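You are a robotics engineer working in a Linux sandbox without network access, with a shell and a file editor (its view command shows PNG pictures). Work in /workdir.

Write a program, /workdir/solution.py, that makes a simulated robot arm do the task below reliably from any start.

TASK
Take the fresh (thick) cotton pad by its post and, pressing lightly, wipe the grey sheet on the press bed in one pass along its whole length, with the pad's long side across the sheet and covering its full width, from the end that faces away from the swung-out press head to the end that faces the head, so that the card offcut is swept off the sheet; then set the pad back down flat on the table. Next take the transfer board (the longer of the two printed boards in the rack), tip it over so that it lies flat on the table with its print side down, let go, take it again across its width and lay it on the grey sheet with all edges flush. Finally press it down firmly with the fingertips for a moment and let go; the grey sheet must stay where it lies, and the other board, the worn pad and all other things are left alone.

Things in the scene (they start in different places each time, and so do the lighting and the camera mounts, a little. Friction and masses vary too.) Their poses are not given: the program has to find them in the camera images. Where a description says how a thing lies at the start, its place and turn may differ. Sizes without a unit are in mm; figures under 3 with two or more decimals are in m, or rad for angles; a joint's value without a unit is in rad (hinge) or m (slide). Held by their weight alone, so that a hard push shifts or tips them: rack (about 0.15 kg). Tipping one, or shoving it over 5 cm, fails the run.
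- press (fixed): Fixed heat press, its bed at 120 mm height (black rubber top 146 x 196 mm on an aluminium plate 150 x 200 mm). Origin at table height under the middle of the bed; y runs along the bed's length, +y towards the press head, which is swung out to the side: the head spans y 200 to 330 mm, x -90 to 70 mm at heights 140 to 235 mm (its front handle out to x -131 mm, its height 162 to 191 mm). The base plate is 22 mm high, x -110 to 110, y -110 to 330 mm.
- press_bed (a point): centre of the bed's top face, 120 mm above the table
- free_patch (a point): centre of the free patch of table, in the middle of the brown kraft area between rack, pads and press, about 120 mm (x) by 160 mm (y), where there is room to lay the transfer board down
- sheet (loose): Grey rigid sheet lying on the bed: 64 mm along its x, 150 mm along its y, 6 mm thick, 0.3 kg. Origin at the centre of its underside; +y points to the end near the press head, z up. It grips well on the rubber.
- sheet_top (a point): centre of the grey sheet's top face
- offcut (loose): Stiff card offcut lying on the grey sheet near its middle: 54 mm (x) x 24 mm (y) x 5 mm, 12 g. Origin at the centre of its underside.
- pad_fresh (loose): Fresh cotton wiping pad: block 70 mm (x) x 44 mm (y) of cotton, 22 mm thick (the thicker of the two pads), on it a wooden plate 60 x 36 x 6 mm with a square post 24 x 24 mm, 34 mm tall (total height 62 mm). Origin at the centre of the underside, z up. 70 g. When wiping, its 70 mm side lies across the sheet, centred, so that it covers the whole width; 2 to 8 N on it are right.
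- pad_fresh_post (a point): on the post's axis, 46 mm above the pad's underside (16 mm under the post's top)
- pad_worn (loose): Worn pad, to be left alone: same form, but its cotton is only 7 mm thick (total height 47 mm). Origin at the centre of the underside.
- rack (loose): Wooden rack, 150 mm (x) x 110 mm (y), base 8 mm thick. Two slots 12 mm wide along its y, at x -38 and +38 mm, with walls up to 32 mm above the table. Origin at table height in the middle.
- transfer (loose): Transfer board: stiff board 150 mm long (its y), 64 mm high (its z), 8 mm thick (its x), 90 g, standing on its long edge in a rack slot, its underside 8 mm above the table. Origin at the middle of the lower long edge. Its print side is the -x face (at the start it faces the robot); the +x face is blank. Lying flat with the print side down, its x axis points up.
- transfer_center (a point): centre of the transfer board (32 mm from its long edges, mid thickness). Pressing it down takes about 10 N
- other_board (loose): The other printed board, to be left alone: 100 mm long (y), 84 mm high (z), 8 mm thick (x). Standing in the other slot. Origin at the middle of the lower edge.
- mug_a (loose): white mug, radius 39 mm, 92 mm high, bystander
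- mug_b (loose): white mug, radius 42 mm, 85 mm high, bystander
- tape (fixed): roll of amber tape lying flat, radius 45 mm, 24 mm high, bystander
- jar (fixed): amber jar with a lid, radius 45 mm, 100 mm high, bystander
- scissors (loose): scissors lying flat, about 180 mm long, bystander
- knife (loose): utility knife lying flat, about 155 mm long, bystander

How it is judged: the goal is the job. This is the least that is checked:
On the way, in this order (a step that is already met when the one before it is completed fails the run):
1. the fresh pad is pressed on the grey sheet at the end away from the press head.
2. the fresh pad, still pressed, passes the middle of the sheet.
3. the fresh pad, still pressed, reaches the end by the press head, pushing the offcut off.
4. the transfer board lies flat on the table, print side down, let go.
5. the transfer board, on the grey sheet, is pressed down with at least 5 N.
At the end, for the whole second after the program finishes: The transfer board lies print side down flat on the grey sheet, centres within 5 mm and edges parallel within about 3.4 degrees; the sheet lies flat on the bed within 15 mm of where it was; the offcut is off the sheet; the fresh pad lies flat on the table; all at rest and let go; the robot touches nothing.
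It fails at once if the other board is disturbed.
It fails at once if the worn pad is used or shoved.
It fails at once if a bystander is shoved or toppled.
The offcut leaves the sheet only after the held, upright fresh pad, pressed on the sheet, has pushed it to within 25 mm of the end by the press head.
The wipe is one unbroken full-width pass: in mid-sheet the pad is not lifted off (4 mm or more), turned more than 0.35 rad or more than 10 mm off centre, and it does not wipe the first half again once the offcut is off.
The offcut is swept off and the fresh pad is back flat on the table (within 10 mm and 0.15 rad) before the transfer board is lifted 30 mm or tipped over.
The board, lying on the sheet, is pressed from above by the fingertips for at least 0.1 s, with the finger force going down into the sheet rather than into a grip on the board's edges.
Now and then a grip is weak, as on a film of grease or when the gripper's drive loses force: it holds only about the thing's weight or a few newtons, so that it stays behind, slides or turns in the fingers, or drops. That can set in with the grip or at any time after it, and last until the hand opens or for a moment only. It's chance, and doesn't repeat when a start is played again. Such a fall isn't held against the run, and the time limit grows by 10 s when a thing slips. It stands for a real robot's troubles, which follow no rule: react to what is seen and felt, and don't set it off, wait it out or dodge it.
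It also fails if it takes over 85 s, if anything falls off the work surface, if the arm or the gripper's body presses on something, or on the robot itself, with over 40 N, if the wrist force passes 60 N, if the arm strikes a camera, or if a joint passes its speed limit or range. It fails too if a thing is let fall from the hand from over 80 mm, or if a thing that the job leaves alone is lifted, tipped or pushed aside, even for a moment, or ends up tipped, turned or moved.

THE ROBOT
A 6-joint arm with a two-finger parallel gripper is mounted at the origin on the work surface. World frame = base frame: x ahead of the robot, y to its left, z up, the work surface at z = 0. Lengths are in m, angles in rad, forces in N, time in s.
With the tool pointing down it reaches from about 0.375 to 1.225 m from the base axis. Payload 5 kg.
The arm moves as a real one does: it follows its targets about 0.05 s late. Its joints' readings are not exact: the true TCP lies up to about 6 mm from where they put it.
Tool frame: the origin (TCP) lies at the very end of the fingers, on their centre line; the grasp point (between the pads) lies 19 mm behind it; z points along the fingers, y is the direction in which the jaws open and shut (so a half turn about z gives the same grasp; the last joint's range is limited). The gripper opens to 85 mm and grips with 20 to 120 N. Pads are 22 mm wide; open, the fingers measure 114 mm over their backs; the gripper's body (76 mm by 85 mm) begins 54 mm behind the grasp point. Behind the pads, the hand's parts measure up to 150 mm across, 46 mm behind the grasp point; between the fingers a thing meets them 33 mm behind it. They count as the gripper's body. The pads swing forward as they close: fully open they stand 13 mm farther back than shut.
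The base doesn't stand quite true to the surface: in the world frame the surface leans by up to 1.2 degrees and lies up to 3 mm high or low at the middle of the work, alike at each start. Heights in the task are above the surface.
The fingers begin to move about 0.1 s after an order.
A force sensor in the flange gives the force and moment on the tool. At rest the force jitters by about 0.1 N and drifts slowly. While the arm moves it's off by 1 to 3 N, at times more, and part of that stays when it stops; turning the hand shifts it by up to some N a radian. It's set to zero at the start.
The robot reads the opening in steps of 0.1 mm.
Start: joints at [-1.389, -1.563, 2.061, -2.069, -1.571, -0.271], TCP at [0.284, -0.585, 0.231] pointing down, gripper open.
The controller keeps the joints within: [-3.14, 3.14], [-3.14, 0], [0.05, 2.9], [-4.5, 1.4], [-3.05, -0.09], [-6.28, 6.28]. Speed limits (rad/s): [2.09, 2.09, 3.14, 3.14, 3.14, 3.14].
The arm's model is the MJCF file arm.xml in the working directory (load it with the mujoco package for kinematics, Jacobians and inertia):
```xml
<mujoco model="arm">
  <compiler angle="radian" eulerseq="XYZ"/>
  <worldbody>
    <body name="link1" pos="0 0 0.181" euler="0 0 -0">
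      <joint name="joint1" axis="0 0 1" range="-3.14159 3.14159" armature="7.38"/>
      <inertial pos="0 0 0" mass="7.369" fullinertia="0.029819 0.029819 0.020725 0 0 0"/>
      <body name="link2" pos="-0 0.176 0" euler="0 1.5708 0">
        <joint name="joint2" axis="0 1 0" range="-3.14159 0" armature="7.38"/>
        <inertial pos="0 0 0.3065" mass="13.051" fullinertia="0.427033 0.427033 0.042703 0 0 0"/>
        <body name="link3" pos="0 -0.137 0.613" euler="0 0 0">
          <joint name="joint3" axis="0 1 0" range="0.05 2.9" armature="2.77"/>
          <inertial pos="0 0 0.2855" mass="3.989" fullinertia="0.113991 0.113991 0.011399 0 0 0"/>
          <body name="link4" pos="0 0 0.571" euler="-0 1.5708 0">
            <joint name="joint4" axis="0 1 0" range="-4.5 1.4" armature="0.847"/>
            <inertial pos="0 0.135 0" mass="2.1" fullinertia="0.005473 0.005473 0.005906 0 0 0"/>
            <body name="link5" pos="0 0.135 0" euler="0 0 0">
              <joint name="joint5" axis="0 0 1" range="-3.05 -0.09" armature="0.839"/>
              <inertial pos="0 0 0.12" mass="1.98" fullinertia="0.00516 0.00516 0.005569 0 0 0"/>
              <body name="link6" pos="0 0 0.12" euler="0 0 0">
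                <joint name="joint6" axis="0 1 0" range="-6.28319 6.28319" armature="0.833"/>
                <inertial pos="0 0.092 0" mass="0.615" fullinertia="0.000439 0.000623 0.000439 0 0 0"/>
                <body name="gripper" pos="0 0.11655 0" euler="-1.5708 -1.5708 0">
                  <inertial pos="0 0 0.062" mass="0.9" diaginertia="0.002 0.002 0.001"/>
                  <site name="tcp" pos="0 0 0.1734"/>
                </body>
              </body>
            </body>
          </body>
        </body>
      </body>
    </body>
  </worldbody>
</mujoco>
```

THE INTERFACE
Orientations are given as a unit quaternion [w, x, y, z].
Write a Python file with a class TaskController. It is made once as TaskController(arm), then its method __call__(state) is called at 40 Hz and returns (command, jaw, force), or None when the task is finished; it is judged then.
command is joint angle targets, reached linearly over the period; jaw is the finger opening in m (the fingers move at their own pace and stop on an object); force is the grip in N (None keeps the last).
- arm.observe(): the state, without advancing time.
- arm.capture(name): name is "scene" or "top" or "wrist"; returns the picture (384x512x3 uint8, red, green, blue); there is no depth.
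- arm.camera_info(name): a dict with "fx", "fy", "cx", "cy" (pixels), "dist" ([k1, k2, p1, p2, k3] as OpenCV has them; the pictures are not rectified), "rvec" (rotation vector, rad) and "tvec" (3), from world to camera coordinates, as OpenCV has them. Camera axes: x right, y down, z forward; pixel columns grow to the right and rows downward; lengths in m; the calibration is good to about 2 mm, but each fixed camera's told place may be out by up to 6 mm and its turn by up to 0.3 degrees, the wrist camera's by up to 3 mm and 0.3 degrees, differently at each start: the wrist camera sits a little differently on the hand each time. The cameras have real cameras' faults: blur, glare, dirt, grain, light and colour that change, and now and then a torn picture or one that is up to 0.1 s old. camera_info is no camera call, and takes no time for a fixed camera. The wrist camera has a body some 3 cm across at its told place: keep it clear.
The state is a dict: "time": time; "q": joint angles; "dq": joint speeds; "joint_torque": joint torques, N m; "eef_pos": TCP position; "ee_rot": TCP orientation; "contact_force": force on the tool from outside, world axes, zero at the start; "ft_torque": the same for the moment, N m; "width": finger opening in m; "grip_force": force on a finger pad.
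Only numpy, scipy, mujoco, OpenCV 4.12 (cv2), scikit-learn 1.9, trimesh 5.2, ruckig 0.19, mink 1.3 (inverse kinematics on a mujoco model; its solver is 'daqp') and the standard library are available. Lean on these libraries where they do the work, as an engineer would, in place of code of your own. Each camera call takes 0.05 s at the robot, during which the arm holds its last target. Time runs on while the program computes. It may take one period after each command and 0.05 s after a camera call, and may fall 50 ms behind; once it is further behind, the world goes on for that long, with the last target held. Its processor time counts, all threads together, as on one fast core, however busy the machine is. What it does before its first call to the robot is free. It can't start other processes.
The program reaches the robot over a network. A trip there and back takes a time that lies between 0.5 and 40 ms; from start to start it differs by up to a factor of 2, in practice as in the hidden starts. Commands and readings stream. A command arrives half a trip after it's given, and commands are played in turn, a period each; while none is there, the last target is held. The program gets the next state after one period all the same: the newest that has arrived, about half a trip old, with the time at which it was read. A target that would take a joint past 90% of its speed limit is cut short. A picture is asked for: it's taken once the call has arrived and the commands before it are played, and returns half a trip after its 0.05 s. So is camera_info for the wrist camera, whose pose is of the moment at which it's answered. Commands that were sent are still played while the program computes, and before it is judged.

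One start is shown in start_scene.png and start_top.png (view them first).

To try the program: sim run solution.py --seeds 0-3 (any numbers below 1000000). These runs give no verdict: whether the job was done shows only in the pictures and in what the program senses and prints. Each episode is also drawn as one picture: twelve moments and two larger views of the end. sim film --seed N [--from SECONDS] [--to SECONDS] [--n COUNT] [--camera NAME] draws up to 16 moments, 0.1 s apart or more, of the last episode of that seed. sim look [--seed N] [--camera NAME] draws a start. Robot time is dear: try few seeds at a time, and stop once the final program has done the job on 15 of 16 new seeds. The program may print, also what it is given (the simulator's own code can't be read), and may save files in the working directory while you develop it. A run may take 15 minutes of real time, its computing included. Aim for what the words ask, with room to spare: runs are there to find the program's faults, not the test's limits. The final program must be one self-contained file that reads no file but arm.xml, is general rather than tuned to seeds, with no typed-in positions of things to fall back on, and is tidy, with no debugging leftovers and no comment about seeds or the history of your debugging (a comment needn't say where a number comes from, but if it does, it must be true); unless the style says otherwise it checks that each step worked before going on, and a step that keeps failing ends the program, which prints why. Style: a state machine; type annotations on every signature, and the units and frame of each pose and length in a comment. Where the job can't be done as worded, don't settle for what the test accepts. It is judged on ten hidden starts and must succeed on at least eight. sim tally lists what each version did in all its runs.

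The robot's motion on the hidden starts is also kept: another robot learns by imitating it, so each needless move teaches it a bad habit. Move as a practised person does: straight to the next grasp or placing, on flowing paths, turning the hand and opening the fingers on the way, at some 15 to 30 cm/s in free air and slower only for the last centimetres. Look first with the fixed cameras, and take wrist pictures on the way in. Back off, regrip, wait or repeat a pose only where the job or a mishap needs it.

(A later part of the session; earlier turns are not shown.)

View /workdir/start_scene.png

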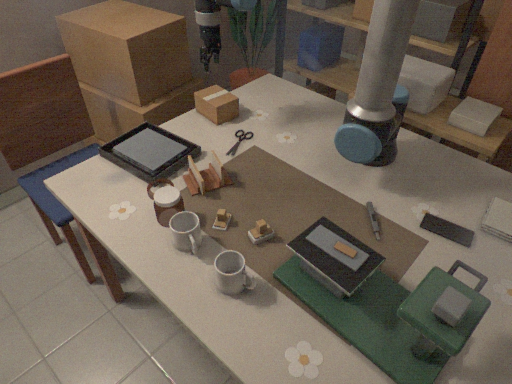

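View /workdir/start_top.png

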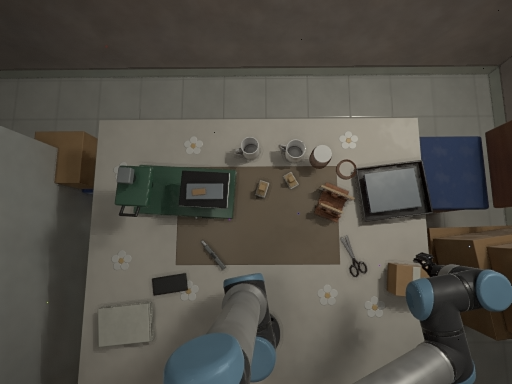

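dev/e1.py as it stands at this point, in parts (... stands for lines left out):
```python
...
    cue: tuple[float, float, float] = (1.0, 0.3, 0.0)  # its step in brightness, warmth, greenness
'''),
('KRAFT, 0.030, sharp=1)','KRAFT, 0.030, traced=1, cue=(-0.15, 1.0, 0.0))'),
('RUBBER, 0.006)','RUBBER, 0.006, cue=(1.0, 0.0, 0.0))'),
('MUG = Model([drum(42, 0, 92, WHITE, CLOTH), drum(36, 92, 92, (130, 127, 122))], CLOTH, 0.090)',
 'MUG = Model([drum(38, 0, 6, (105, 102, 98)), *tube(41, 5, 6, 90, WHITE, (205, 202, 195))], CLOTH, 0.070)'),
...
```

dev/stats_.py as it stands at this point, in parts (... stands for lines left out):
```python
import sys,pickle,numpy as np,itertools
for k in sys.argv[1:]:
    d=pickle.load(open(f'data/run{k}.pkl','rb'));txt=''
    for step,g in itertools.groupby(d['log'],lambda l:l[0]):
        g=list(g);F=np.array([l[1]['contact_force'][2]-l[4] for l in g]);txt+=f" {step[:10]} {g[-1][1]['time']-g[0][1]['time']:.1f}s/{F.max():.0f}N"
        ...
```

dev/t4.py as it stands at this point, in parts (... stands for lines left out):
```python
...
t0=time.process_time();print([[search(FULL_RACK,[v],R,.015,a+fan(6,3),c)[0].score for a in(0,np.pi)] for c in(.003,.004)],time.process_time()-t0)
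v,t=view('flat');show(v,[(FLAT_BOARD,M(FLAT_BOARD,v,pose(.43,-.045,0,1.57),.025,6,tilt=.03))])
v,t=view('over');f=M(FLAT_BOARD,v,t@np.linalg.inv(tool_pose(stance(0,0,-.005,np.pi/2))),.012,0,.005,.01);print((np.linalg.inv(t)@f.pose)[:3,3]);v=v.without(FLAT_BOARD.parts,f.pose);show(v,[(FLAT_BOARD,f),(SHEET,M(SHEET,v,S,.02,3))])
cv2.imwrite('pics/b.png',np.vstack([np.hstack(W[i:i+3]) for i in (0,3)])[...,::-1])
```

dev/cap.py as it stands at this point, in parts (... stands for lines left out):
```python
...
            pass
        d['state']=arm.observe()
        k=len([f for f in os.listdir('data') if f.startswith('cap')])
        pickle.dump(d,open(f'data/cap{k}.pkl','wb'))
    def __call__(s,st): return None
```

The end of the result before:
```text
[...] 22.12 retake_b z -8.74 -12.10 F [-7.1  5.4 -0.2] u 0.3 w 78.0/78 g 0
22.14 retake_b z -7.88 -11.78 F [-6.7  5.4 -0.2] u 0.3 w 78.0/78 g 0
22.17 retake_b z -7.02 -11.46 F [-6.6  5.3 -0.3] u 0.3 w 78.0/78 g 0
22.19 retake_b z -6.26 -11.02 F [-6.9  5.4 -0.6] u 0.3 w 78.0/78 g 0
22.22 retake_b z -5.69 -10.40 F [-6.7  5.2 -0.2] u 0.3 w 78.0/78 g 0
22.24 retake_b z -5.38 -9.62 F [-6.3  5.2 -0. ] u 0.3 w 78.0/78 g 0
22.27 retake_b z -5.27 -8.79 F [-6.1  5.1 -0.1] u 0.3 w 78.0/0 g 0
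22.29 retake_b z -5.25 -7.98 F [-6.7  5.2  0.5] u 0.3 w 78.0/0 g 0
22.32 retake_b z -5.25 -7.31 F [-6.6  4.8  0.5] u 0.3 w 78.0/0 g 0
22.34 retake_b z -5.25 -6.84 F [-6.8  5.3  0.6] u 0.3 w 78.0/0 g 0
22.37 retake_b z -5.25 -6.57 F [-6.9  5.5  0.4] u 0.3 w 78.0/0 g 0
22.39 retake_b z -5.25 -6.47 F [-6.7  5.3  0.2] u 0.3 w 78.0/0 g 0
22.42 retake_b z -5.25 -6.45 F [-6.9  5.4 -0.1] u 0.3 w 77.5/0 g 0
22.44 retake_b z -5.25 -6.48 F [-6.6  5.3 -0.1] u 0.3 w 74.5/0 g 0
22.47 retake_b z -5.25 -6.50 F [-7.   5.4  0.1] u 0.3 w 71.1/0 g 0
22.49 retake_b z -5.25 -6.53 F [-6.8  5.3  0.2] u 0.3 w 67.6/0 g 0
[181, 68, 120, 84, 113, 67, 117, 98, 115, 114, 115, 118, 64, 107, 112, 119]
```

```bash
cd /workdir; cat > dev/e3.py <<'E'
from ed import edit
edit([
('from collections.abc import Generator,','from collections.abc import Callable, Generator,'),
('GRIP_FORCE, WIPE_FORCE, PRESS_FORCE = 45.0, 4.8, 11.0  # N','GRIP_FORCE = 24.0  # N; light, so that a thing set down too early slides instead of jamming\nWIPE_FORCE, PRESS_FORCE = 4.8, 11.0  # N'),
('FULL_OPENING = 0.085  # m','FULL_OPENING, WIDE_OPENING, NARROW_OPENING = 0.085, 0.078, 0.042  # m'),
('BED_TOP, SHEET_TOP = 0.120, 0.126  # above the table\nSHEET_LENGTH, SHEET_WIDTH = 0.150, 0.064\n','BASE_TOP, BED_TOP, SHEET_TOP = 0.022, 0.120, 0.126  # above the table\n'),
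('PAD_HOLD = 0.035','PAD_HOLD = 0.032'),
('''    cue: tuple[float, float, float] = (1.0, 0.3, 0.0)  # its step in brightness, warmth, greenness
''','''    cue: tuple[float, float, float] = (0.4, 0.35, 0.25)  # mix of red, green, blue that rises into it
    skirt: float = 0.003  # m below the top at which that outline appears where a side is in sight
'''),
('''KRAFT, 0.030, traced=1, cue=(-0.15, 1.0, 0.0))
''','''KRAFT, 0.030, traced=1, cue=(1.15, -0.05, -1.25))
BLEACHED_PAD = Model([box(70, 44, 0, 22, WHITE, (255, 255, 255)), box(24, 24, 28, 62, WHITE, (255, 230, 180))],
                     (175, 165, 145), 0.022, cue=(0.0, 0.0, 1.0), skirt=0.019)  # in an overexposed picture
'''),
('RUBBER, 0.006, cue=(1.0, 0.0, 0.0))','RUBBER, 0.006)'),
(('def log_colour','def detail'),'''def tones(image: Array, floor: float) -> Array:
    """Log red, green and blue, damped below `floor` times the mean and stretched near white."""
    levels = np.arange(256)
    curve = np.log(levels + floor * image.mean() + 1) - 0.3 * np.log(280 - levels)
    return cv2.LUT(image, curve.astype(np.float32))


def log_colour(image: Array) -> Array:
    """Brightness, warmth and greenness, which a change of light only shifts."""
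    return cv2.transform(tones(image, 0.15), COLOUR_MIX)


'''),
('# Brightness, warmth and greenness from log red, green and blue.\n',''),
('-= 0.003  # there the edge blurs into the side face','-= model.skirt'),
('log_colour(view.image, 1.0) @','tones(view.image, 1.0) @'),
(('def offcut_rear','def covers'),'''def measure_thing(model: Model, view: View, guess: Array, reach: float, turn: float,
                  rise: float = 0.004, tilt: float = 0.004) -> Match:
    """As `measure`, but a pad whose wood is washed out is measured by its cotton."""
    found = measure(model, view, guess, reach, turn, rise, tilt)
    if model is PAD and found.score < 0.7:
        return best([found, measure(BLEACHED_PAD, view, guess, reach, turn, 0.001, 0.004)])
    return found


def patches(mask: Array) -> Array:
    """A 1 mm grid's mask without its specks and thin lines."""
    return cv2.morphologyEx(mask.astype(np.uint8), cv2.MORPH_OPEN, np.ones((9, 9), np.uint8))


def offcut_rear(view: View, sheet: Array) -> float | None:
    """Least y (m, sheet frame) of the orange offcut, or None if it is not seen on the sheet."""
    image, valid = view.rectify(sheet @ pose(z=0.009), (27, 68), 0.001)
    if valid.sum() < 1000:
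        return None
    warmth = cv2.medianBlur(log_colour(image)[..., 1].copy(), 5)
    plain = np.percentile(warmth[valid > 0], 35)
    card = patches((warmth - plain > max(0.3, (np.percentile(warmth[valid > 0], 96) - plain) / 2)) & (valid > 0))
    return (np.flatnonzero(card.any(axis=0))[0] - 68) / 1000 if card.sum() > 200 else None


def shows_print(view: View, board: Array) -> bool:
    """Whether the upper face of the board lying at pose `board` bears the red of the print."""
    image, valid = view.rectify(board @ pose(z=BOARD_THICKNESS), (27, 68), 0.001)
    redness = cv2.medianBlur(tones(image, 0.15) @ np.float32([1, -1, 0]), 5)
    return bool(patches((redness > np.median(redness) + 0.4) & (valid > 0)).sum() > 100)


'''),
(('def pad_candidates','def triangulate_pad'),'''def support_height(point: Array, things: dict[str, Placed]) -> float:
    """Height (m) of the table, the press's base, its bed or the sheet, whichever is at `point`."""
    press = things["press"][1]
    levels = ((SHEET_TOP, things["sheet"]), (BED_TOP, (replace(PRESS, parts=PRESS.parts[1:2]), press)),
              (BASE_TOP, things["press"]))
    return next((height for height, thing in levels if covers(thing, point, 0.0)), 0.0)


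def pad_candidates(views: Sequence[View], taken: Iterable[Placed]) -> list[Match]:
    """Pad-like things on the table and off the `taken` things, best first."""
    rough = [match for ground in (KRAFT, CLOTH) for match in
             search(replace(PAD, ground=ground), views, pose(*WORK_CENTRE), WORK_REACH, fan(80, 20), 0.005, 4)]
    taken, pads = list(taken), []
    for match in sorted(rough, key=lambda m: -m.score):
        if not any(covers(thing, match.pose[:3, 3], 0.01) for thing in taken):
            pads.append(match)
            taken.append((PAD, match.pose))
    return pads


def find_fallen(model: Model, views: Sequence[View], near: Array, things: dict[str, Placed]) -> Match:
    """Best place of a thing lying on the table or the press around the table-frame point `near`."""
    matches = [Match(0.0, pose(*near[:2]))]
    for level, ground in ((0.0, KRAFT), (0.0, CLOTH), (BASE_TOP, GREEN), (SHEET_TOP, RUBBER)):
        lookalike = replace(model, ground=ground)
        for rough in search(lookalike, views, pose(*near[:2], level), 0.16, fan(84, 12), 0.005, 3):
            spot = rough.pose[:3, 3]
            height = support_height(spot, things)
            if abs(height - level) < 0.025 and not covers(things["worn pad"], spot, 0.005):
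                matches += search(lookalike, views, pose(*spot[:2], height, yaw_of(rough.pose)), 0.012, fan(6, 6), 0.003)
    return best(matches)


'''),
('''    pads = [triangulate_pad(views, match.pose)
            for match in pad_candidates(views, centre, WORK_REACH, things.values())[:3]]''',
'''    pads = [triangulate_pad(views, match.pose) for match in pad_candidates(views, things.values())[:3]]'''),
('open_hand = hull_points(gripper_parts(FULL_OPENING) + GRIPPER_BODY)','open_hand = hull_points(gripper_parts(WIDE_OPENING) + GRIPPER_BODY)'),
('leaning_hand = hull_points(gripper_parts(0.07) + GRIPPER_BODY + [box(34, 82, -160, -126, x=x) for x in (-78, 78)])',
 'camera = hull_points([CAMERA_BODY])\n    leaning_hand = np.vstack([open_hand, camera, camera * [-1, -1, 1]])'),
('''    def hop(self, goal: Array, relief: Relief, body: Array) -> None:
        """Queue a move to the stance `goal`, arched just enough for `body` (tool-frame points)."""''',
'''    def hop(self, goal: Array, relief: Relief, body: Array, lift: float) -> None:
        """Queue a move to the stance `goal`, arched just enough for `body` (tool-frame points)
        and going straight up for its first `lift` (m)."""'''),
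('''            return path[:, Z], np.where(away > 0.001, relief.floor(path, body), -np.inf)
''','''            lowest = np.where(away > 0.001, relief.floor(path, body), -np.inf)
            first = np.argmax(away > 0.001)
            lowest[first] = max(lowest[first], start[Z] + lift if lift else -np.inf)
            return path[:, Z], lowest
'''),
(('@dataclass\nclass Hold','    def note'),'''@dataclass
class Hold:
    name: str
    model: Model
    pose: Array  # of the thing, in the tool frame
    width: float  # m, finger opening on it
    remedy: Step  # what to do if it is lost
    doubt: float = 0.0018  # m, how much lower it may hang than `pose` says


class TaskController:
    """State machine: each step is a generator that yields every period and returns the next step."""
    MAX_SETBACKS = 3  # per step
    CLEAR, SEEN = 0.75, 0.45  # shares of an outline: no second picture needed; least that is trusted

    def __init__(self, arm: Any) -> None:
        self.arm = arm
        self.state = arm.observe()
        self.motion = Motion(self.state["q"], self.tool())
        self.lens = arm.camera_info("wrist")
        self.camera_from_tool = extrinsics(self.lens) @ self.tool()
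        self.height_error = 0.0  # m by which the wrist camera sees things too high
        self.opening = FULL_OPENING  # m, as ordered
        self.forces: deque[float] = deque(maxlen=40)  # N, recent upward force on the tool
        self.unloaded = 0.0  # N, its reading just before the last touch
        self.slack_periods = 0  # for how long the pressing force has been missing
        self.things: dict[str, Placed] = {}
        self.hold: Hold | None = None
        self.pad_home: Array | None = None  # pose in which the fresh pad stood
        self.offcut_rear = 0.0  # m, sheet frame: y of the offcut's near end
        self.tipping: Tipping | None = None
        self.pass_begun = self.wiped = self.tipped = False
        self.setbacks: Counter[Step] = Counter()
        self.step = Step.SURVEY
        self.machine = self.run()

    def __call__(self, state: dict[str, Any]) -> tuple[Array, float, float] | None:
        self.state = state
        self.forces.append(float(TABLE_FROM_WORLD[Z, :3] @ state["contact_force"]))
        try:
            next(self.machine)
        except StopIteration:
            return None
        return self.motion.advance(), self.opening, GRIP_FORCE

    def run(self) -> Ticks:
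        while self.step is not Step.DONE:
            try:
                self.step = yield from getattr(self, self.step.value)()
            except Setback as setback:
                print(f"{self.state['time']:.1f} s, {self.step.value}: {setback}")
                self.setbacks[self.step] += 1
                self.motion.brake(8)
                while len(self.motion.ahead):
                    yield
                if self.setbacks[self.step] > self.MAX_SETBACKS or setback.remedy is Step.DONE:
                    print(f"giving up in {self.step.value}: {setback}")
                    return
                self.step = setback.remedy
        print(f"done after {self.state['time']:.1f} s")

    # ------------------------------------------------------------ sensing

    def tool(self) -> Array:
        """Measured pose of the tool."""
        turn = Rotation.from_quat(self.state["ee_rot"], scalar_first=True)
        return TABLE_FROM_WORLD @ rigid(turn, self.state["eef_pos"])

    def where(self, name: str) -> Array:
        return self.things[name][1]

    def fixed_views(self) -> list[View]:
        lenses = {name: self.arm.camera_info(name) for name in ("top", "scene")}
        return [View(self.arm.capture(name), lens, extrinsics(lens)) for name, lens in lenses.items()]

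    def wrist_view(self) -> View:
        """A wrist picture with the gripper masked; the hand must be at rest."""
        image = self.arm.capture("wrist")
        tool = tool_pose(self.motion.now)
        view = View(image, self.lens, self.camera_from_tool @ np.linalg.inv(tool))
        return view.without(gripper_parts(self.state["width"]), tool)

    def look(self, find: Callable[[View], Match], clear: float = CLEAR) -> Generator[None, None, tuple[View, Match]]:
        """Finish the queued motion and apply `find` to a wrist view; to a second one if in doubt."""
        yield from self.play()
        yield from self.pause(0.1)  # the arm lags, and the picture may be old
        view = self.wrist_view()
        found = find(view)
        if found.score < clear:
            yield from self.tick()
            second = self.wrist_view()
            return max((view, found), (second, find(second)), key=lambda result: result[1].score)
        return view, found

    def viewing_height(self, height: float) -> float:
        """`height` (m), raised after each setback of this step to get a different picture."""
        return height + 0.015 * self.setbacks[self.step]

    def measure_hold(self, view: View) -> float:
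        """Update how the held thing sits in the hand; returns the share of its outline seen."""
        hold, tool = self.hold, tool_pose(self.motion.now)
        tilt = 0.004 if hold.model is PAD else 0.02
        for sag in (0.0, 0.01, 0.02):  # m that it may have slid down
            found = measure_thing(hold.model, view, pose(z=-sag) @ tool @ hold.pose, 0.012, 0, 0.005, tilt)
            if found.score >= self.CLEAR:
                break
        else:
            return 0.0
        seen = np.linalg.inv(tool) @ found.pose
        if abs(seen[Z, 3] - hold.pose[Z, 3]) > 0.007 or seen[:3, Z] @ hold.pose[:3, Z] < np.cos(0.05):
            hold.pose, hold.doubt = seen, 0.006
        else:  # it has not slipped, and its depth is known better from the grasp
            hold.pose[:2, 3] = seen[:2, 3]
        return found.score

    def look_at_sheet(self) -> Generator[None, None, tuple[View, Array]]:
        """Measure the held thing and the sheet in one wrist view, so that the camera's errors cancel."""
        def without_load(view: View) -> View:
            return view.without(self.hold.model.parts, tool_pose(self.motion.now) @ self.hold.pose)

        def find(view: View) -> Match:
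            self.measure_hold(view)
            return measure(SHEET, without_load(view), self.where("sheet"), 0.02, 3)

        view, found = yield from self.look(find)
        if found.score < self.SEEN:
            raise Setback("the sheet is not seen", self.step)
        self.things["sheet"] = (SHEET, pose(*found.pose[:2, 3], BED_TOP, yaw_of(found.pose)))
        self.height_error = found.pose[Z, 3] - BED_TOP
        return without_load(view), found.pose

    # ------------------------------------------------------------ acting

    def lost(self, how: str) -> Setback:
        return Setback(f"the {self.hold.name} {how}", self.hold.remedy)

    def tick(self) -> Ticks:
        """Let one period pass, feeling whether the held thing is still there."""
        yield
        if self.hold and self.state["width"] < self.hold.width - 0.003:
            raise self.lost("slipped from the fingers")

    def pause(self, seconds: float) -> Ticks:
        for _ in range(round(seconds / PERIOD)):
            yield from self.tick()

    def play(self, left: int = 0) -> Ticks:
        """Play the queued motion until `left` periods of it remain."""
        while len(self.motion.ahead) > left:
            yield from self.tick()

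    def rise(self, distance: float) -> None:
        self.motion.add(stroke(upwards(distance), LIFT_SPEED))

    def travel(self, goal: Array, lift: float = 0.0) -> None:
        """Queue a move to the stance `goal` that clears all things, first rising by `lift` (m)."""
        body = hull_points(gripper_parts(max(self.state["width"], self.opening)) + GRIPPER_BODY + [CAMERA_BODY])
        if self.hold:
            body = np.vstack([body, apply(self.hold.pose, hull_points(self.hold.model.parts))])
        others = (thing for name, thing in self.things.items() if not self.hold or name != self.hold.name)
        self.motion.hop(goal, Relief(others), body, lift)

    def carrying(self, target: Array) -> Array:
        """Stance that brings the held thing to the pose `target`."""
        return stance_of(target @ np.linalg.inv(self.hold.pose), self.motion.now[YAW])

    def over_sheet(self, along: float, above: float, reverse: bool) -> Array:
        """Stance with the held thing square over the sheet, at y = `along` (m, sheet frame) and
        `above` (m) its top; `reverse` turns it end for end."""
        return self.carrying(self.where("sheet") @ pose(0, along, SHEET_TOP - BED_TOP + above, np.pi * reverse))

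    def touch(self, depth: float, speed: float) -> Generator[None, None, bool]:
        """Finish the queued descent and creep on, at `speed` (m/s) and by at most `depth` (m),
        until something is felt. Returns whether it was; the hand then rests lightly on it."""
        lowest = self.motion.goal[Z] - depth
        while self.motion.now[Z] > lowest or len(self.motion.ahead):
            slow = len(self.motion.ahead) <= 4
            if slow:
                self.motion.add(upwards(-speed * PERIOD)[None])
            yield from self.tick()
            self.unloaded = float(np.median(self.forces))
            if self.forces[-1] - self.unloaded > (2.6 if slow else 8.0):
                self.motion.brake(0)
                self.motion.now[Z] = self.tool()[Z, 3] - 0.0001
                return True
        return False

    def lean_on(self, force: float) -> Generator[None, None, float]:
        """One period of pressing down with `force` (N); returns the force felt."""
        felt = self.forces[-1] - self.unloaded
        self.slack_periods = self.slack_periods + 1 if felt < 0.6 * force else 0
        speed = 0.00025 * (felt - force) - 0.0002 * max(self.slack_periods - 8, 0)  # m/s, upwards
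        self.motion.add(upwards(np.clip(speed, -0.004, 0.004) * PERIOD)[None])
        yield from self.tick()
        return felt

    def grasp(self, name: str, width: float, remedy: Step) -> Ticks:
        """Shut the fingers, as the queued motion ends, on a thing `width` (m) across."""
        yield from self.play(2)
        self.opening = 0.0
        widths = deque([1.0] * 3, maxlen=3)
        for period in range(60):
            yield
            widths.append(self.state["width"])
            if widths[0] - widths[-1] < 0.0005 and (self.state["grip_force"] > GRIP_FORCE / 2 or period > 16):
                break
        if abs(widths[-1] - width + 0.0005) > 0.003:
            self.opening = max(NARROW_OPENING, min(widths[-1] + 0.014, FULL_OPENING))
            yield from self.pause(0.35)
            raise Setback(f"the fingers shut to {1000 * widths[-1]:.0f} mm, not on the {name}", remedy)
        model, frame = self.things[name]
        self.hold = Hold(name, model, np.linalg.inv(tool_pose(self.motion.goal)) @ frame, widths[-1], remedy)

    def release(self, opening: float) -> Ticks:
        """Open towards `opening` (m); returns as soon as the fingers are off the thing."""
        hold, self.hold, self.opening = self.hold, None, opening
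        self.things[hold.name] = (hold.model, tool_pose(self.motion.now) @ hold.pose)
        for _ in range(40):
            yield
            if self.state["width"] > hold.width + 0.002:
                return
        raise Setback("the fingers do not open", Step.DONE)

    # ------------------------------------------------------------ steps with the pad

    def survey(self) -> Ticks:
        views = self.fixed_views()
        things = survey(views)
        yield
        if things is None:
            raise Setback("the press, the sheet, the rack or a pad is not seen", Step.SURVEY)
        self.things = things
        self.offcut_rear = offcut_rear(views[0], self.where("sheet")) or 0.0
        self.tipping = plan_tipping(things, views[0], self.pad_grasp_yaw())
        if self.tipping is None:
            raise Setback("no room to tip the board over", Step.SURVEY)
        return Step.TAKE_PAD

    def pad_grasp_yaw(self) -> float:
        """Hand's yaw (rad) for the pad's post. If there is room, the jaws take it fore and aft,
        so that a finger pushes the pad along the wipe."""
        pad = self.where("pad")
        natural = np.arctan2(pad[Y, 3], pad[X, 3]) if self.pad_home is None else self.motion.now[YAW]
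        yaws = nearest(yaw_of(pad) + np.arange(4) * np.pi / 2, natural)
        hand = hull_points(gripper_parts(NARROW_OPENING) + GRIPPER_BODY)
        relief = Relief(thing for name, thing in self.things.items() if name != "pad")
        room = relief.room(np.array([apply(tool_pose(stance(*pad[:2, 3], pad[Z, 3] + PAD_HOLD, yaw)), hand)
                                     for yaw in yaws]))
        return float(yaws[np.argmin(abs(yaws - natural) + [0, 4, 0, 4] + 600 * np.maximum(-room, 0))])

    def take_pad(self) -> Ticks:
        guess, yaw = self.where("pad"), self.pad_grasp_yaw()
        self.opening = NARROW_OPENING
        self.travel(stance(*guess[:2, 3], guess[Z, 3] + self.viewing_height(0.105), yaw))
        _, found = yield from self.look(lambda view: measure_thing(PAD, view, guess, 0.022, 9, rise=0.01))
        if found.score < self.SEEN:
            raise Setback("the pad is not seen standing", Step.FIND_PAD)
        pad = pose(*found.pose[:2, 3], guess[Z, 3], yaw_of(found.pose))
        self.note("padlook", found.score, *(found.pose - guess)[:3, 3])
        if self.pad_home is None:
            if found.score >= self.CLEAR and found.pose[Z, 3] < -0.6 * COTTON_WEAR:
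                self.things["pad"], self.things["worn pad"] = self.things["worn pad"], self.things["pad"]
                raise Setback("this pad is the thin one", Step.TAKE_PAD)
            self.pad_home = pad
            self.correct_survey((pad - guess)[:2, 3])
        self.things["pad"] = (PAD, pad)
        self.motion.dive(stance(*pad[:2, 3], pad[Z, 3] + PAD_HOLD, nearest(yaw_of(pad), yaw, np.pi / 2)))
        yield from self.grasp("pad", POST_WIDTH, Step.FIND_PAD)
        if self.wiped:
            return Step.RETURN_PAD
        lane = np.linalg.inv(self.where("sheet")) @ pad  # sheet frame
        if self.pass_begun and abs(lane[X, 3]) < 0.01 and abs(lane[Y, 3]) < 0.075 and lane[Z, 3] > 0:
            self.unloaded = float(np.median(self.forces))
            return Step.WIPE  # the pass goes on from where the pad stayed behind
        return Step.SET_PAD_ON_SHEET

    def correct_survey(self, shift: Array) -> None:
        """Move all that the top camera placed by `shift` (m, xy), its error as found at the pad."""
        self.things = {name: (model, pose(*shift) @ frame) for name, (model, frame) in self.things.items()}
        self.tipping.lying = pose(*shift) @ self.tipping.lying
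        self.tipping.release[:2] += shift

    def set_pad_on_sheet(self) -> Ticks:
        if abs(self.hold.pose[X, X]) > 0.7:  # the camera looks across the sheet, from either side
            reverse = abs(self.over_sheet(0, 0, False)[YAW] - self.motion.now[YAW]) > np.pi / 2
            viewpoint = self.over_sheet(-0.072, self.viewing_height(0.025), reverse)
        else:  # it looks along the sheet, and must lead
            reverse = self.hold.pose[X, Y] < 0
            viewpoint = self.over_sheet(-0.055, self.viewing_height(0.06), reverse)
        self.travel(viewpoint, lift=0.028)
        view, sheet = yield from self.look_at_sheet()
        self.note("offcut", self.offcut_rear, offcut_rear(view, sheet))
        rear = min(self.offcut_rear, offcut_rear(view, sheet) or 0.0)
        self.motion.dive(self.over_sheet(min(-0.064, rear - PAD_DEPTH / 2 - 0.005), self.hold.doubt, reverse))
        if not (yield from self.touch(self.hold.doubt + 0.012, 0.006)):
            raise self.lost("does not meet the sheet")
        self.note("pad", *self.motion.now[:2], self.motion.now[Z] - SHEET_TOP - PAD_HOLD, self.height_error, *self.hold.pose[:3, 3])
        return Step.WIPE

    def wipe(self) -> Ticks:
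        self.pass_begun = True
        sheet, first_height = self.where("sheet"), self.motion.now[Z]
        pad = np.linalg.inv(sheet) @ tool_pose(self.motion.now) @ self.hold.pose  # sheet frame
        way = stance(*(sheet[:2, :2] @ ([0, 0.066] - pad[:2, 3])), 0, 0)
        shares = np.r_[0, stroke(way, WIPE_SPEED).cumsum(axis=0) @ way / (way @ way)]
        periods, phase, pace = np.arange(len(shares)), 0.0, 0.0
        for _ in range(len(shares) + 240):  # the pad only moves on while it is pressed
            felt = yield from self.lean_on(WIPE_FORCE)
            pace += np.clip(float(felt > 2.0) - pace, -0.12, 0.12)
            self.motion.add(np.diff(np.interp([phase, phase + pace], periods, shares))[:, None] * way)
            phase += pace
            if phase > len(shares) + 2:
                break
        else:
            raise self.lost("cannot be kept pressed on the sheet")
        view = self.wrist_view()
        sunk = first_height - self.motion.now[Z]
        self.note("sunk", sunk)
        self.hold.pose[Z, 3], self.hold.doubt = self.motion.now[Z] - SHEET_TOP, Hold.doubt
        if self.measure_hold(view):  # the jaws centre the post: an offset along them is the camera's
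            self.camera_from_tool = self.camera_from_tool @ pose(y=self.hold.pose[Y, 3])
            self.hold.pose[Y, 3] = 0.0
        view = view.without(PAD.parts, tool_pose(self.motion.now) @ self.hold.pose)
        if offcut_rear(view, sheet) is not None:
            self.pass_begun = False
            raise Setback("the offcut is still on the sheet", Step.SET_PAD_ON_SHEET)
        self.wiped = True
        if sunk > 0.0025:
            print(f"{self.state['time']:.1f} s, wipe: the post slid in the fingers; gripping anew")
            yield from self.release(POST_WIDTH + 0.008)
            self.rise(SHEET_TOP + PAD_HOLD - self.motion.now[Z])
            yield from self.grasp("pad", POST_WIDTH, Step.FIND_PAD)
        return Step.RETURN_PAD

    def return_pad(self) -> Ticks:
        self.travel(self.carrying(pose(z=self.hold.doubt) @ self.pad_home), lift=0.025)
        if not (yield from self.touch(self.hold.doubt + 0.007, 0.006)):
            raise self.lost("does not meet the table")
        self.note("home", *self.motion.now[:2], self.motion.now[Z] - self.hold.pose[Z, 3])
        if self.motion.now[Z] > PAD_HOLD + 0.035:
            raise Setback("the pad met something on its way", Step.RETURN_PAD)
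        as_expected = abs(self.motion.now[Z] - self.hold.pose[Z, 3]) < 0.003
        yield from self.release(NARROW_OPENING)
        return Step.TAKE_BOARD if as_expected else Step.FIND_PAD

    def search_views(self, opening: float) -> Generator[None, None, list[View]]:
        """After a mishap: open to `opening` (m), get clear and look with all three cameras."""
        self.hold, self.opening = None, max(opening, self.state["width"])
        if self.state["width"] > 0.003:
            yield from self.pause(0.3)  # what may still be between the fingers is let go first
        self.rise(max(support_height(self.motion.now[:3], self.things) + 0.11 - self.motion.now[Z], 0.0))
        yield from self.play()
        yield from self.pause(0.4)  # a fallen thing must come to rest
        return [self.wrist_view(), *self.fixed_views()]

    def find_pad(self) -> Ticks:
        views = yield from self.search_views(NARROW_OPENING)
        found = find_fallen(PAD, views, self.motion.now, self.things)
        self.note("findpad", found.score, *found.pose[:3, 3])
        if found.score < 0.15:
            raise Setback("the pad is not found standing anywhere", Step.FIND_PAD)
        self.things["pad"] = (PAD, found.pose)
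        if self.wiped and np.linalg.norm((found.pose - self.pad_home)[:3, 3]) < 0.008:
            return Step.TAKE_BOARD
        return Step.TAKE_PAD

    # ------------------------------------------------------------ steps with the board

    def take_board(self) -> Ticks:
        guess, yaw = self.where("board"), self.tipping.grasp_yaw

        def find(view: View) -> Match:
            if covers(self.things["rack"], guess[:3, 3], 0.0):
                self.things.update(rack_with_boards([view], self.where("rack"), 0.003))
                return fit_edges(UPRIGHT_BOARD, view, self.where("board"), 0.002, 0.004)
            return measure(replace(UPRIGHT_BOARD, ground=KRAFT), view, guess, 0.015, 9, rise=0.002)

        self.opening = NARROW_OPENING
        self.travel(stance(*guess[:2, 3], self.viewing_height(0.115), yaw))
        _, found = yield from self.look(find, self.SEEN)
        self.note("rack", found.score, *(np.linalg.inv(guess) @ found.pose)[:3, 3])
        if np.linalg.norm((self.where("board") - guess)[:2, 3]) > SLOT_OFFSET:
            raise Setback("the transfer board is in the other slot", Step.TAKE_BOARD)
        if found.score < 0.3:  # one of its long edges is often lost against the pale face
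            raise Setback("the board is not seen standing", Step.FIND_BOARD)
        board = pose(*found.pose[:2, 3], guess[Z, 3], yaw_of(found.pose))
        self.things["board"] = (UPRIGHT_BOARD, board)
        yaw = nearest(yaw_of(board) + np.pi / 2, yaw, np.pi)
        self.motion.dive(stance(*board[:2, 3], board[Z, 3] + EDGE_HOLD, yaw))
        yield from self.grasp("board", BOARD_THICKNESS, Step.FIND_BOARD)
        return Step.TIP_BOARD

    def tip_board(self) -> Ticks:
        self.travel(self.tipping.release + upwards(self.hold.doubt))
        yield from self.touch(0.006, 0.008)
        self.note("tip", *self.motion.now[:2], self.motion.now[Z] - self.tipping.release[Z])
        if self.motion.now[Z] > self.tipping.release[Z] + 0.03:
            raise Setback("the board met something on its way", Step.TIP_BOARD)
        yield from self.release(WIDE_OPENING)
        # The board sinks with the lower finger, and slides off it as the hand draws back.
        yield from self.pause(0.25)
        self.things["board"] = (FLAT_BOARD, self.tipping.lying)
        self.motion.add(stroke(np.r_[-0.02 * tool_pose(self.motion.now)[:3, Z], 0, 0, 0], 0.1))
        yield from self.play(6)
        return Step.RETAKE_BOARD

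    def retake_board(self) -> Ticks:
        guess = self.where("board")
        model = replace(FLAT_BOARD, ground=RUBBER) if guess[Z, 3] > 0.1 else FLAT_BOARD
        yaw = nearest(yaw_of(guess) + np.pi / 2, self.motion.goal[YAW], np.pi)
        self.opening = WIDE_OPENING
        self.travel(stance(*guess[:2, 3], guess[Z, 3] + self.viewing_height(0.065), yaw))
        view, found = yield from self.look(lambda view: measure(model, view, guess, 0.025, 9, rise=0.01, tilt=0.1))
        if found.score < self.SEEN:
            raise Setback("the board is not seen lying flat", Step.FIND_BOARD)
        if shows_print(view, found.pose):
            raise Setback("the board lies print side up, and the hand cannot turn it back", Step.DONE)
        board = pose(z=-self.height_error) @ found.pose
        self.note("flat", found.score, *(board - guess)[:3, 3], np.arccos(board[Z, Z]))
        on_table = board[Z, 3] < 0.0045 and board[Z, Z] > np.cos(0.06)
        if on_table:
            self.tipped = True
            board = pose(*board[:2, 3], 0.0, yaw_of(board))
        quarter = nearest(np.pi / 2, yaw - yaw_of(board), np.pi)
        grip = stance_of(board @ tool_pose(stance(0, 0, FLAT_HOLD - finger_setback(BOARD_WIDTH), quarter)), yaw)
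        if on_table:
            # Feel for the table; then rise by as much as the fingertips swing forward in shutting.
            self.motion.dive(np.r_[grip[:2], 0.0015 - finger_setback(WIDE_OPENING), grip[YAW:]])
            if not (yield from self.touch(0.007, 0.0035)):
                raise Setback("the fingertips do not find the table", Step.FIND_BOARD)
            board[Z, 3] = self.motion.now[Z] + finger_setback(WIDE_OPENING)
            self.note("table", *board[:3, 3])
            self.motion.now[Z] += 0.0005
            self.rise(grip[Z] + board[Z, 3] - self.motion.now[Z])
        else:
            self.motion.dive(grip + upwards(0.001), 0.08)
            if (yield from self.touch(0.0, 0.0)):
                raise Setback("the fingertips met something beside the board", Step.FIND_BOARD)
        self.things["board"] = (FLAT_BOARD, board)
        yield from self.grasp("board", BOARD_WIDTH, Step.FIND_BOARD)
        return Step.LAY_BOARD if self.tipped else Step.REST_BOARD

    def rest_board(self) -> Ticks:
        """Lay a board that fell elsewhere on the free patch, where it was meant to be tipped."""
        places = [self.carrying(pose(z=0.005) @ self.tipping.lying @ pose(yaw=turn)) for turn in (0, np.pi)]
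        self.travel(min(places, key=lambda place: abs(place[YAW] - self.motion.now[YAW])))
        yield from self.touch(0.009, 0.006)
        yield from self.release(WIDE_OPENING)
        self.things["board"] = (FLAT_BOARD, self.tipping.lying)
        return Step.RETAKE_BOARD

    def lay_board(self) -> Ticks:
        reverse = self.hold.pose[X, Y] < 0  # the camera leads, to see the far ends of board and sheet
        self.travel(self.over_sheet(-0.035, self.viewing_height(0.025), reverse))
        yield from self.look_at_sheet()
        self.motion.dive(self.over_sheet(0, self.hold.doubt, reverse))
        expected = self.motion.goal[Z] - self.hold.doubt
        yield from self.touch(self.hold.doubt + 0.002, 0.006)
        self.note("lay", self.motion.now[Z] - expected, self.height_error, *self.hold.pose[:3, 3])
        yield from self.release(BOARD_WIDTH + 0.008)
        return Step.PRESS_BOARD

    def press_board(self) -> Ticks:
        sheet, top = self.where("sheet"), SHEET_TOP + BOARD_THICKNESS
        above = stance(*sheet[:2, 3], max(top + 0.0025, self.motion.now[Z]), self.motion.now[YAW])
        self.motion.add(stroke(above - self.motion.now, LIFT_SPEED))
        yield from self.play(4)
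        self.opening = 0.004
        yield from self.pause(0.4)
        if not (yield from self.touch(above[Z] - top + 0.004, 0.007)):
            raise Setback("the board is not felt on the sheet", Step.FIND_BOARD)
        self.note("press", *self.motion.now[:2], self.motion.now[Z] - top)
        firm = 0
        for _ in range(120):
            firm += (yield from self.lean_on(PRESS_FORCE)) > PRESS_FORCE - 2
            if firm * PERIOD > 0.4:
                break
        else:
            raise Setback("the press does not get firm", Step.FIND_BOARD)

        def flush(view: View) -> Match:
            found = measure(replace(FLAT_BOARD, ground=RUBBER), view, pose(z=SHEET_TOP - BED_TOP) @ sheet, 0.015, 3)
            error = np.linalg.inv(sheet) @ found.pose  # sheet frame
            self.note("final", *error[:3, 3], yaw_of(error))
            return Match(found.score * (np.linalg.norm(error[:2, 3]) < 0.0032 and abs(yaw_of(error)) < 0.035), error)

        self.rise(0.05)
        _, found = yield from self.look(flush)
        if found.score < self.SEEN:
            raise Setback("the board is not flush with the sheet", Step.FIND_BOARD)
        return Step.DONE

    def find_board(self) -> Ticks:
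        upright = self.things["board"][0] is UPRIGHT_BOARD
        views = yield from self.search_views(NARROW_OPENING if upright else WIDE_OPENING)
        lying = find_fallen(FLAT_BOARD, views, self.motion.now, self.things)
        self.note("findboard", lying.score, *lying.pose[:3, 3])
        if upright:
            slot = self.where("board")
            standing = search(UPRIGHT_BOARD, views, slot, 0.01, fan(3, 3), 0.003)[0]
            self.note("inslot", standing.score)
            if standing.score > lying.score:
                return Step.TAKE_BOARD
        if lying.score < 0.15:
            raise Setback("the board is not found anywhere", Step.FIND_BOARD)
        self.things["board"] = (FLAT_BOARD, lying.pose)
        return Step.RETAKE_BOARD

'''),
('    LAY_BOARD =','    REST_BOARD = "rest_board"\n    LAY_BOARD ='),
])
s=open('/workdir/solution.py').read();i=s.index('\n    def find_pad(self) -> Ticks:\n        yield\n');open('/workdir/solution.py','w').write(s[:i])
E
(cd dev; python e3.py); cat > dev/t5.py <<'E'
import sys,pickle;sys.path.insert(0,'.');sys.path.insert(0,'dev')
from solution import *
from t3 import draw
W=[]
for k,idx in ((3,3),(3,9),(1,2),(2,2)):
    d=pickle.load(open(f'data/run{k}.pkl','rb'));step,t,n,im,lens,T,valid,i=d['pics'][idx]
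    v=View(im,lens,T);v.valid=valid.astype('f4');g=d['home']@pose(.005,-.004)
    im=im.copy()
    for m in (PAD,BLEACHED_PAD):
        f=measure(m,v,g,.022,9,rise=.01 if m is PAD else .001);print(k,step,round(f.score,2),(f.pose[:3,3]*1e3).round(1),round(yaw_of(f.pose),3))
    draw(im,v,m.parts[:1],f.pose,(255,0,0));W.append(im[80:300,190:400])
cv2.imwrite('pics/b.png',cv2.resize(np.hstack(W),None,fx=2,fy=2)[...,::-1])
for k in range(16):
    d=pickle.load(open(f'data/cap{k}.pkl','rb'))
    V=[View(d[n][1],d[n+'_info'],extrinsics(d[n+'_info'])) for n in('top','scene')];th=survey(V)
    print(k,offcut_rear(V[0],th['sheet'][1]),th['pad'][1][:2,3].round(3),th['board'][1][:2,3].round(3),[th[f'mug {i}'][1][:2,3].round(2) for i in(0,1)],th['jar 0'][1][:2,3].round(2))
E
OMP_NUM_THREADS=1 python dev/t5.py;OMP_NUM_THREADS=1 python dev/t4.py
```

View /workdir/pics/b.png

```text
3 take_pad 0.5 [525.3 -69.2 -13.4] 0.989
3 take_pad 1.0 [525.7 -62.8   1.3] 1.008
3 take_pad 0.64 [526.6 -68.5 -16.8] 0.965
3 take_pad 0.98 [525.9 -62.6   1.1] 1.01
1 take_pad 1.0 [574.8  48.   -2.5] 1.103
1 take_pad 0.76 [573.1  45.4  -1.3] 1.1
2 take_pad 0.98 [677.5 -55.   -2.6] -0.462
2 take_pad 0.92 [678.  -55.1  -2.2] -0.463
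0 0.016 [ 0.527 -0.062] [ 0.513 -0.234] [array([ 0.82, -0.14]), array([0.84, 0.03])] [ 0.75 -0.28]
1 -0.003 [0.568 0.055] [ 0.472 -0.251] [array([0.76, 0.  ]), array([ 0.76, -0.14])] [ 0.74 -0.27]
2 0.006 [ 0.683 -0.058] [ 0.498 -0.362] [array([0.78, 0.02]), array([ 0.78, -0.14])] [ 0.76 -0.28]
3 -0.042 [ 0.577 -0.05 ] [ 0.511 -0.32 ] [array([ 0.78, -0.02]), array([ 0.82, -0.14])] [ 0.75 -0.28]
4 0.007 [0.607 0.049] [ 0.495 -0.279] [array([ 0.78, -0.02]), array([ 0.78, -0.15])] [ 0.74 -0.28]
5 -0.004 [0.558 0.084] [ 0.552 -0.226] [array([0.77, 0.  ]), array([ 0.8 , -0.14])] [ 0.75 -0.28]
6 0.003 [ 0.692 -0.032] [ 0.402 -0.17 ] [array([ 0.78, -0.14]), array([0.8 , 0.02])] [ 0.75 -0.28]
7 0.006 [ 0.593 -0.072] [ 0.504 -0.275] [array([0.82, 0.05]), array([ 0.75, -0.15])] [ 0.75 -0.28]
8 0.006 [ 0.617 -0.092] [ 0.373 -0.325] [array([ 0.75, -0.05]), array([ 0.78, -0.16])] [ 0.75 -0.28]
9 -0.035 [0.667 0.015] [ 0.475 -0.21 ] [array([ 0.82, -0.01]), array([ 0.76, -0.13])] [ 0.76 -0.28]
10 0.015 [ 0.7   -0.043] [ 0.465 -0.27 ] [array([0.84, 0.04]), array([ 0.77, -0.16])] [ 0.75 -0.28]
11 0.011 [0.479 0.054] [ 0.449 -0.208] [array([ 0.8 , -0.01]), array([ 0.78, -0.13])] [ 0.74 -0.28]
12 0.013 [ 0.58  -0.023] [ 0.467 -0.232] [array([ 0.81, -0.01]), array([ 0.78, -0.15])] [ 0.75 -0.28]
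13 0.015 [ 0.57  -0.085] [ 0.471 -0.227] [array([ 0.79, -0.02]), array([ 0.8 , -0.17])] [ 0.76 -0.28]
14 0.006 [ 0.481 -0.202] [ 0.531 -0.347] [array([0.77, 0.  ]), array([ 0.74, -0.1 ])] [ 0.75 -0.28]
15 0.013 [ 0.653 -0.065] [ 0.482 -0.184] [array([ 0.82, -0.02]), array([ 0.82, -0.18])] [ 0.75 -0.28]
0.019 0.016 0.017 0.016 0.99 [578.5 -43.7  -1.5] [88.8 -0.  -0. ]
1.0 [578.5 -43.7  -1.7] [88.8 -0.  -0. ]
1.0 [662.9  12.2 -15.1] [17.3 -0.   0. ]
1.0 [663.   12.1 -15.4] [17.3 -0.   0. ]
0.007 [1.91401438e-04 9.76883110e-05 3.80201103e-02]
0.014 1.0 [622.8 130.9 157.6] [13.5  0.7 -0.5]
1.0 [608.3 196.5 121.8] [15.1  0.  -0. ]
-0.042
0.008 [0.00044379 0.00022109 0.03740384]
0.014 1.0 [590.  261.4 131.7] [14.9  0.7 -0.5]
1.0 [609.1 197.4 121.8] [15.  0.  0.]
None
0.018 0.019 0.016 0.016 0.76 [ 506.4 -292.1    8.5] [17.8  0.   0. ]
0.97 [ 610.  -304.4   -5.4] [18.  0. -0.]
0.77 [ 504.8 -291.9    3.2] [17.7 -0.  -0. ]
0.48 [ 590.7 -280.8   -5.3] [18.3  0.   0. ]
[[0.5361773371696472, 0.23360121250152588], [0.5205317139625549, 0.27176234126091003]] 0.041065989000000025
0.019 1.0 [432.  -53.3   1.4] [90.3 -0.3  0.2]
0.010 [-3.33518829e-04 -6.09994200e-05 -6.50490247e-03]
0.014 0.86 [615.8 165.  161.6] [15.1  0.8 -0.3]
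1.0 [607.6 197.2 121.2] [14.9  0.  -0. ]
```

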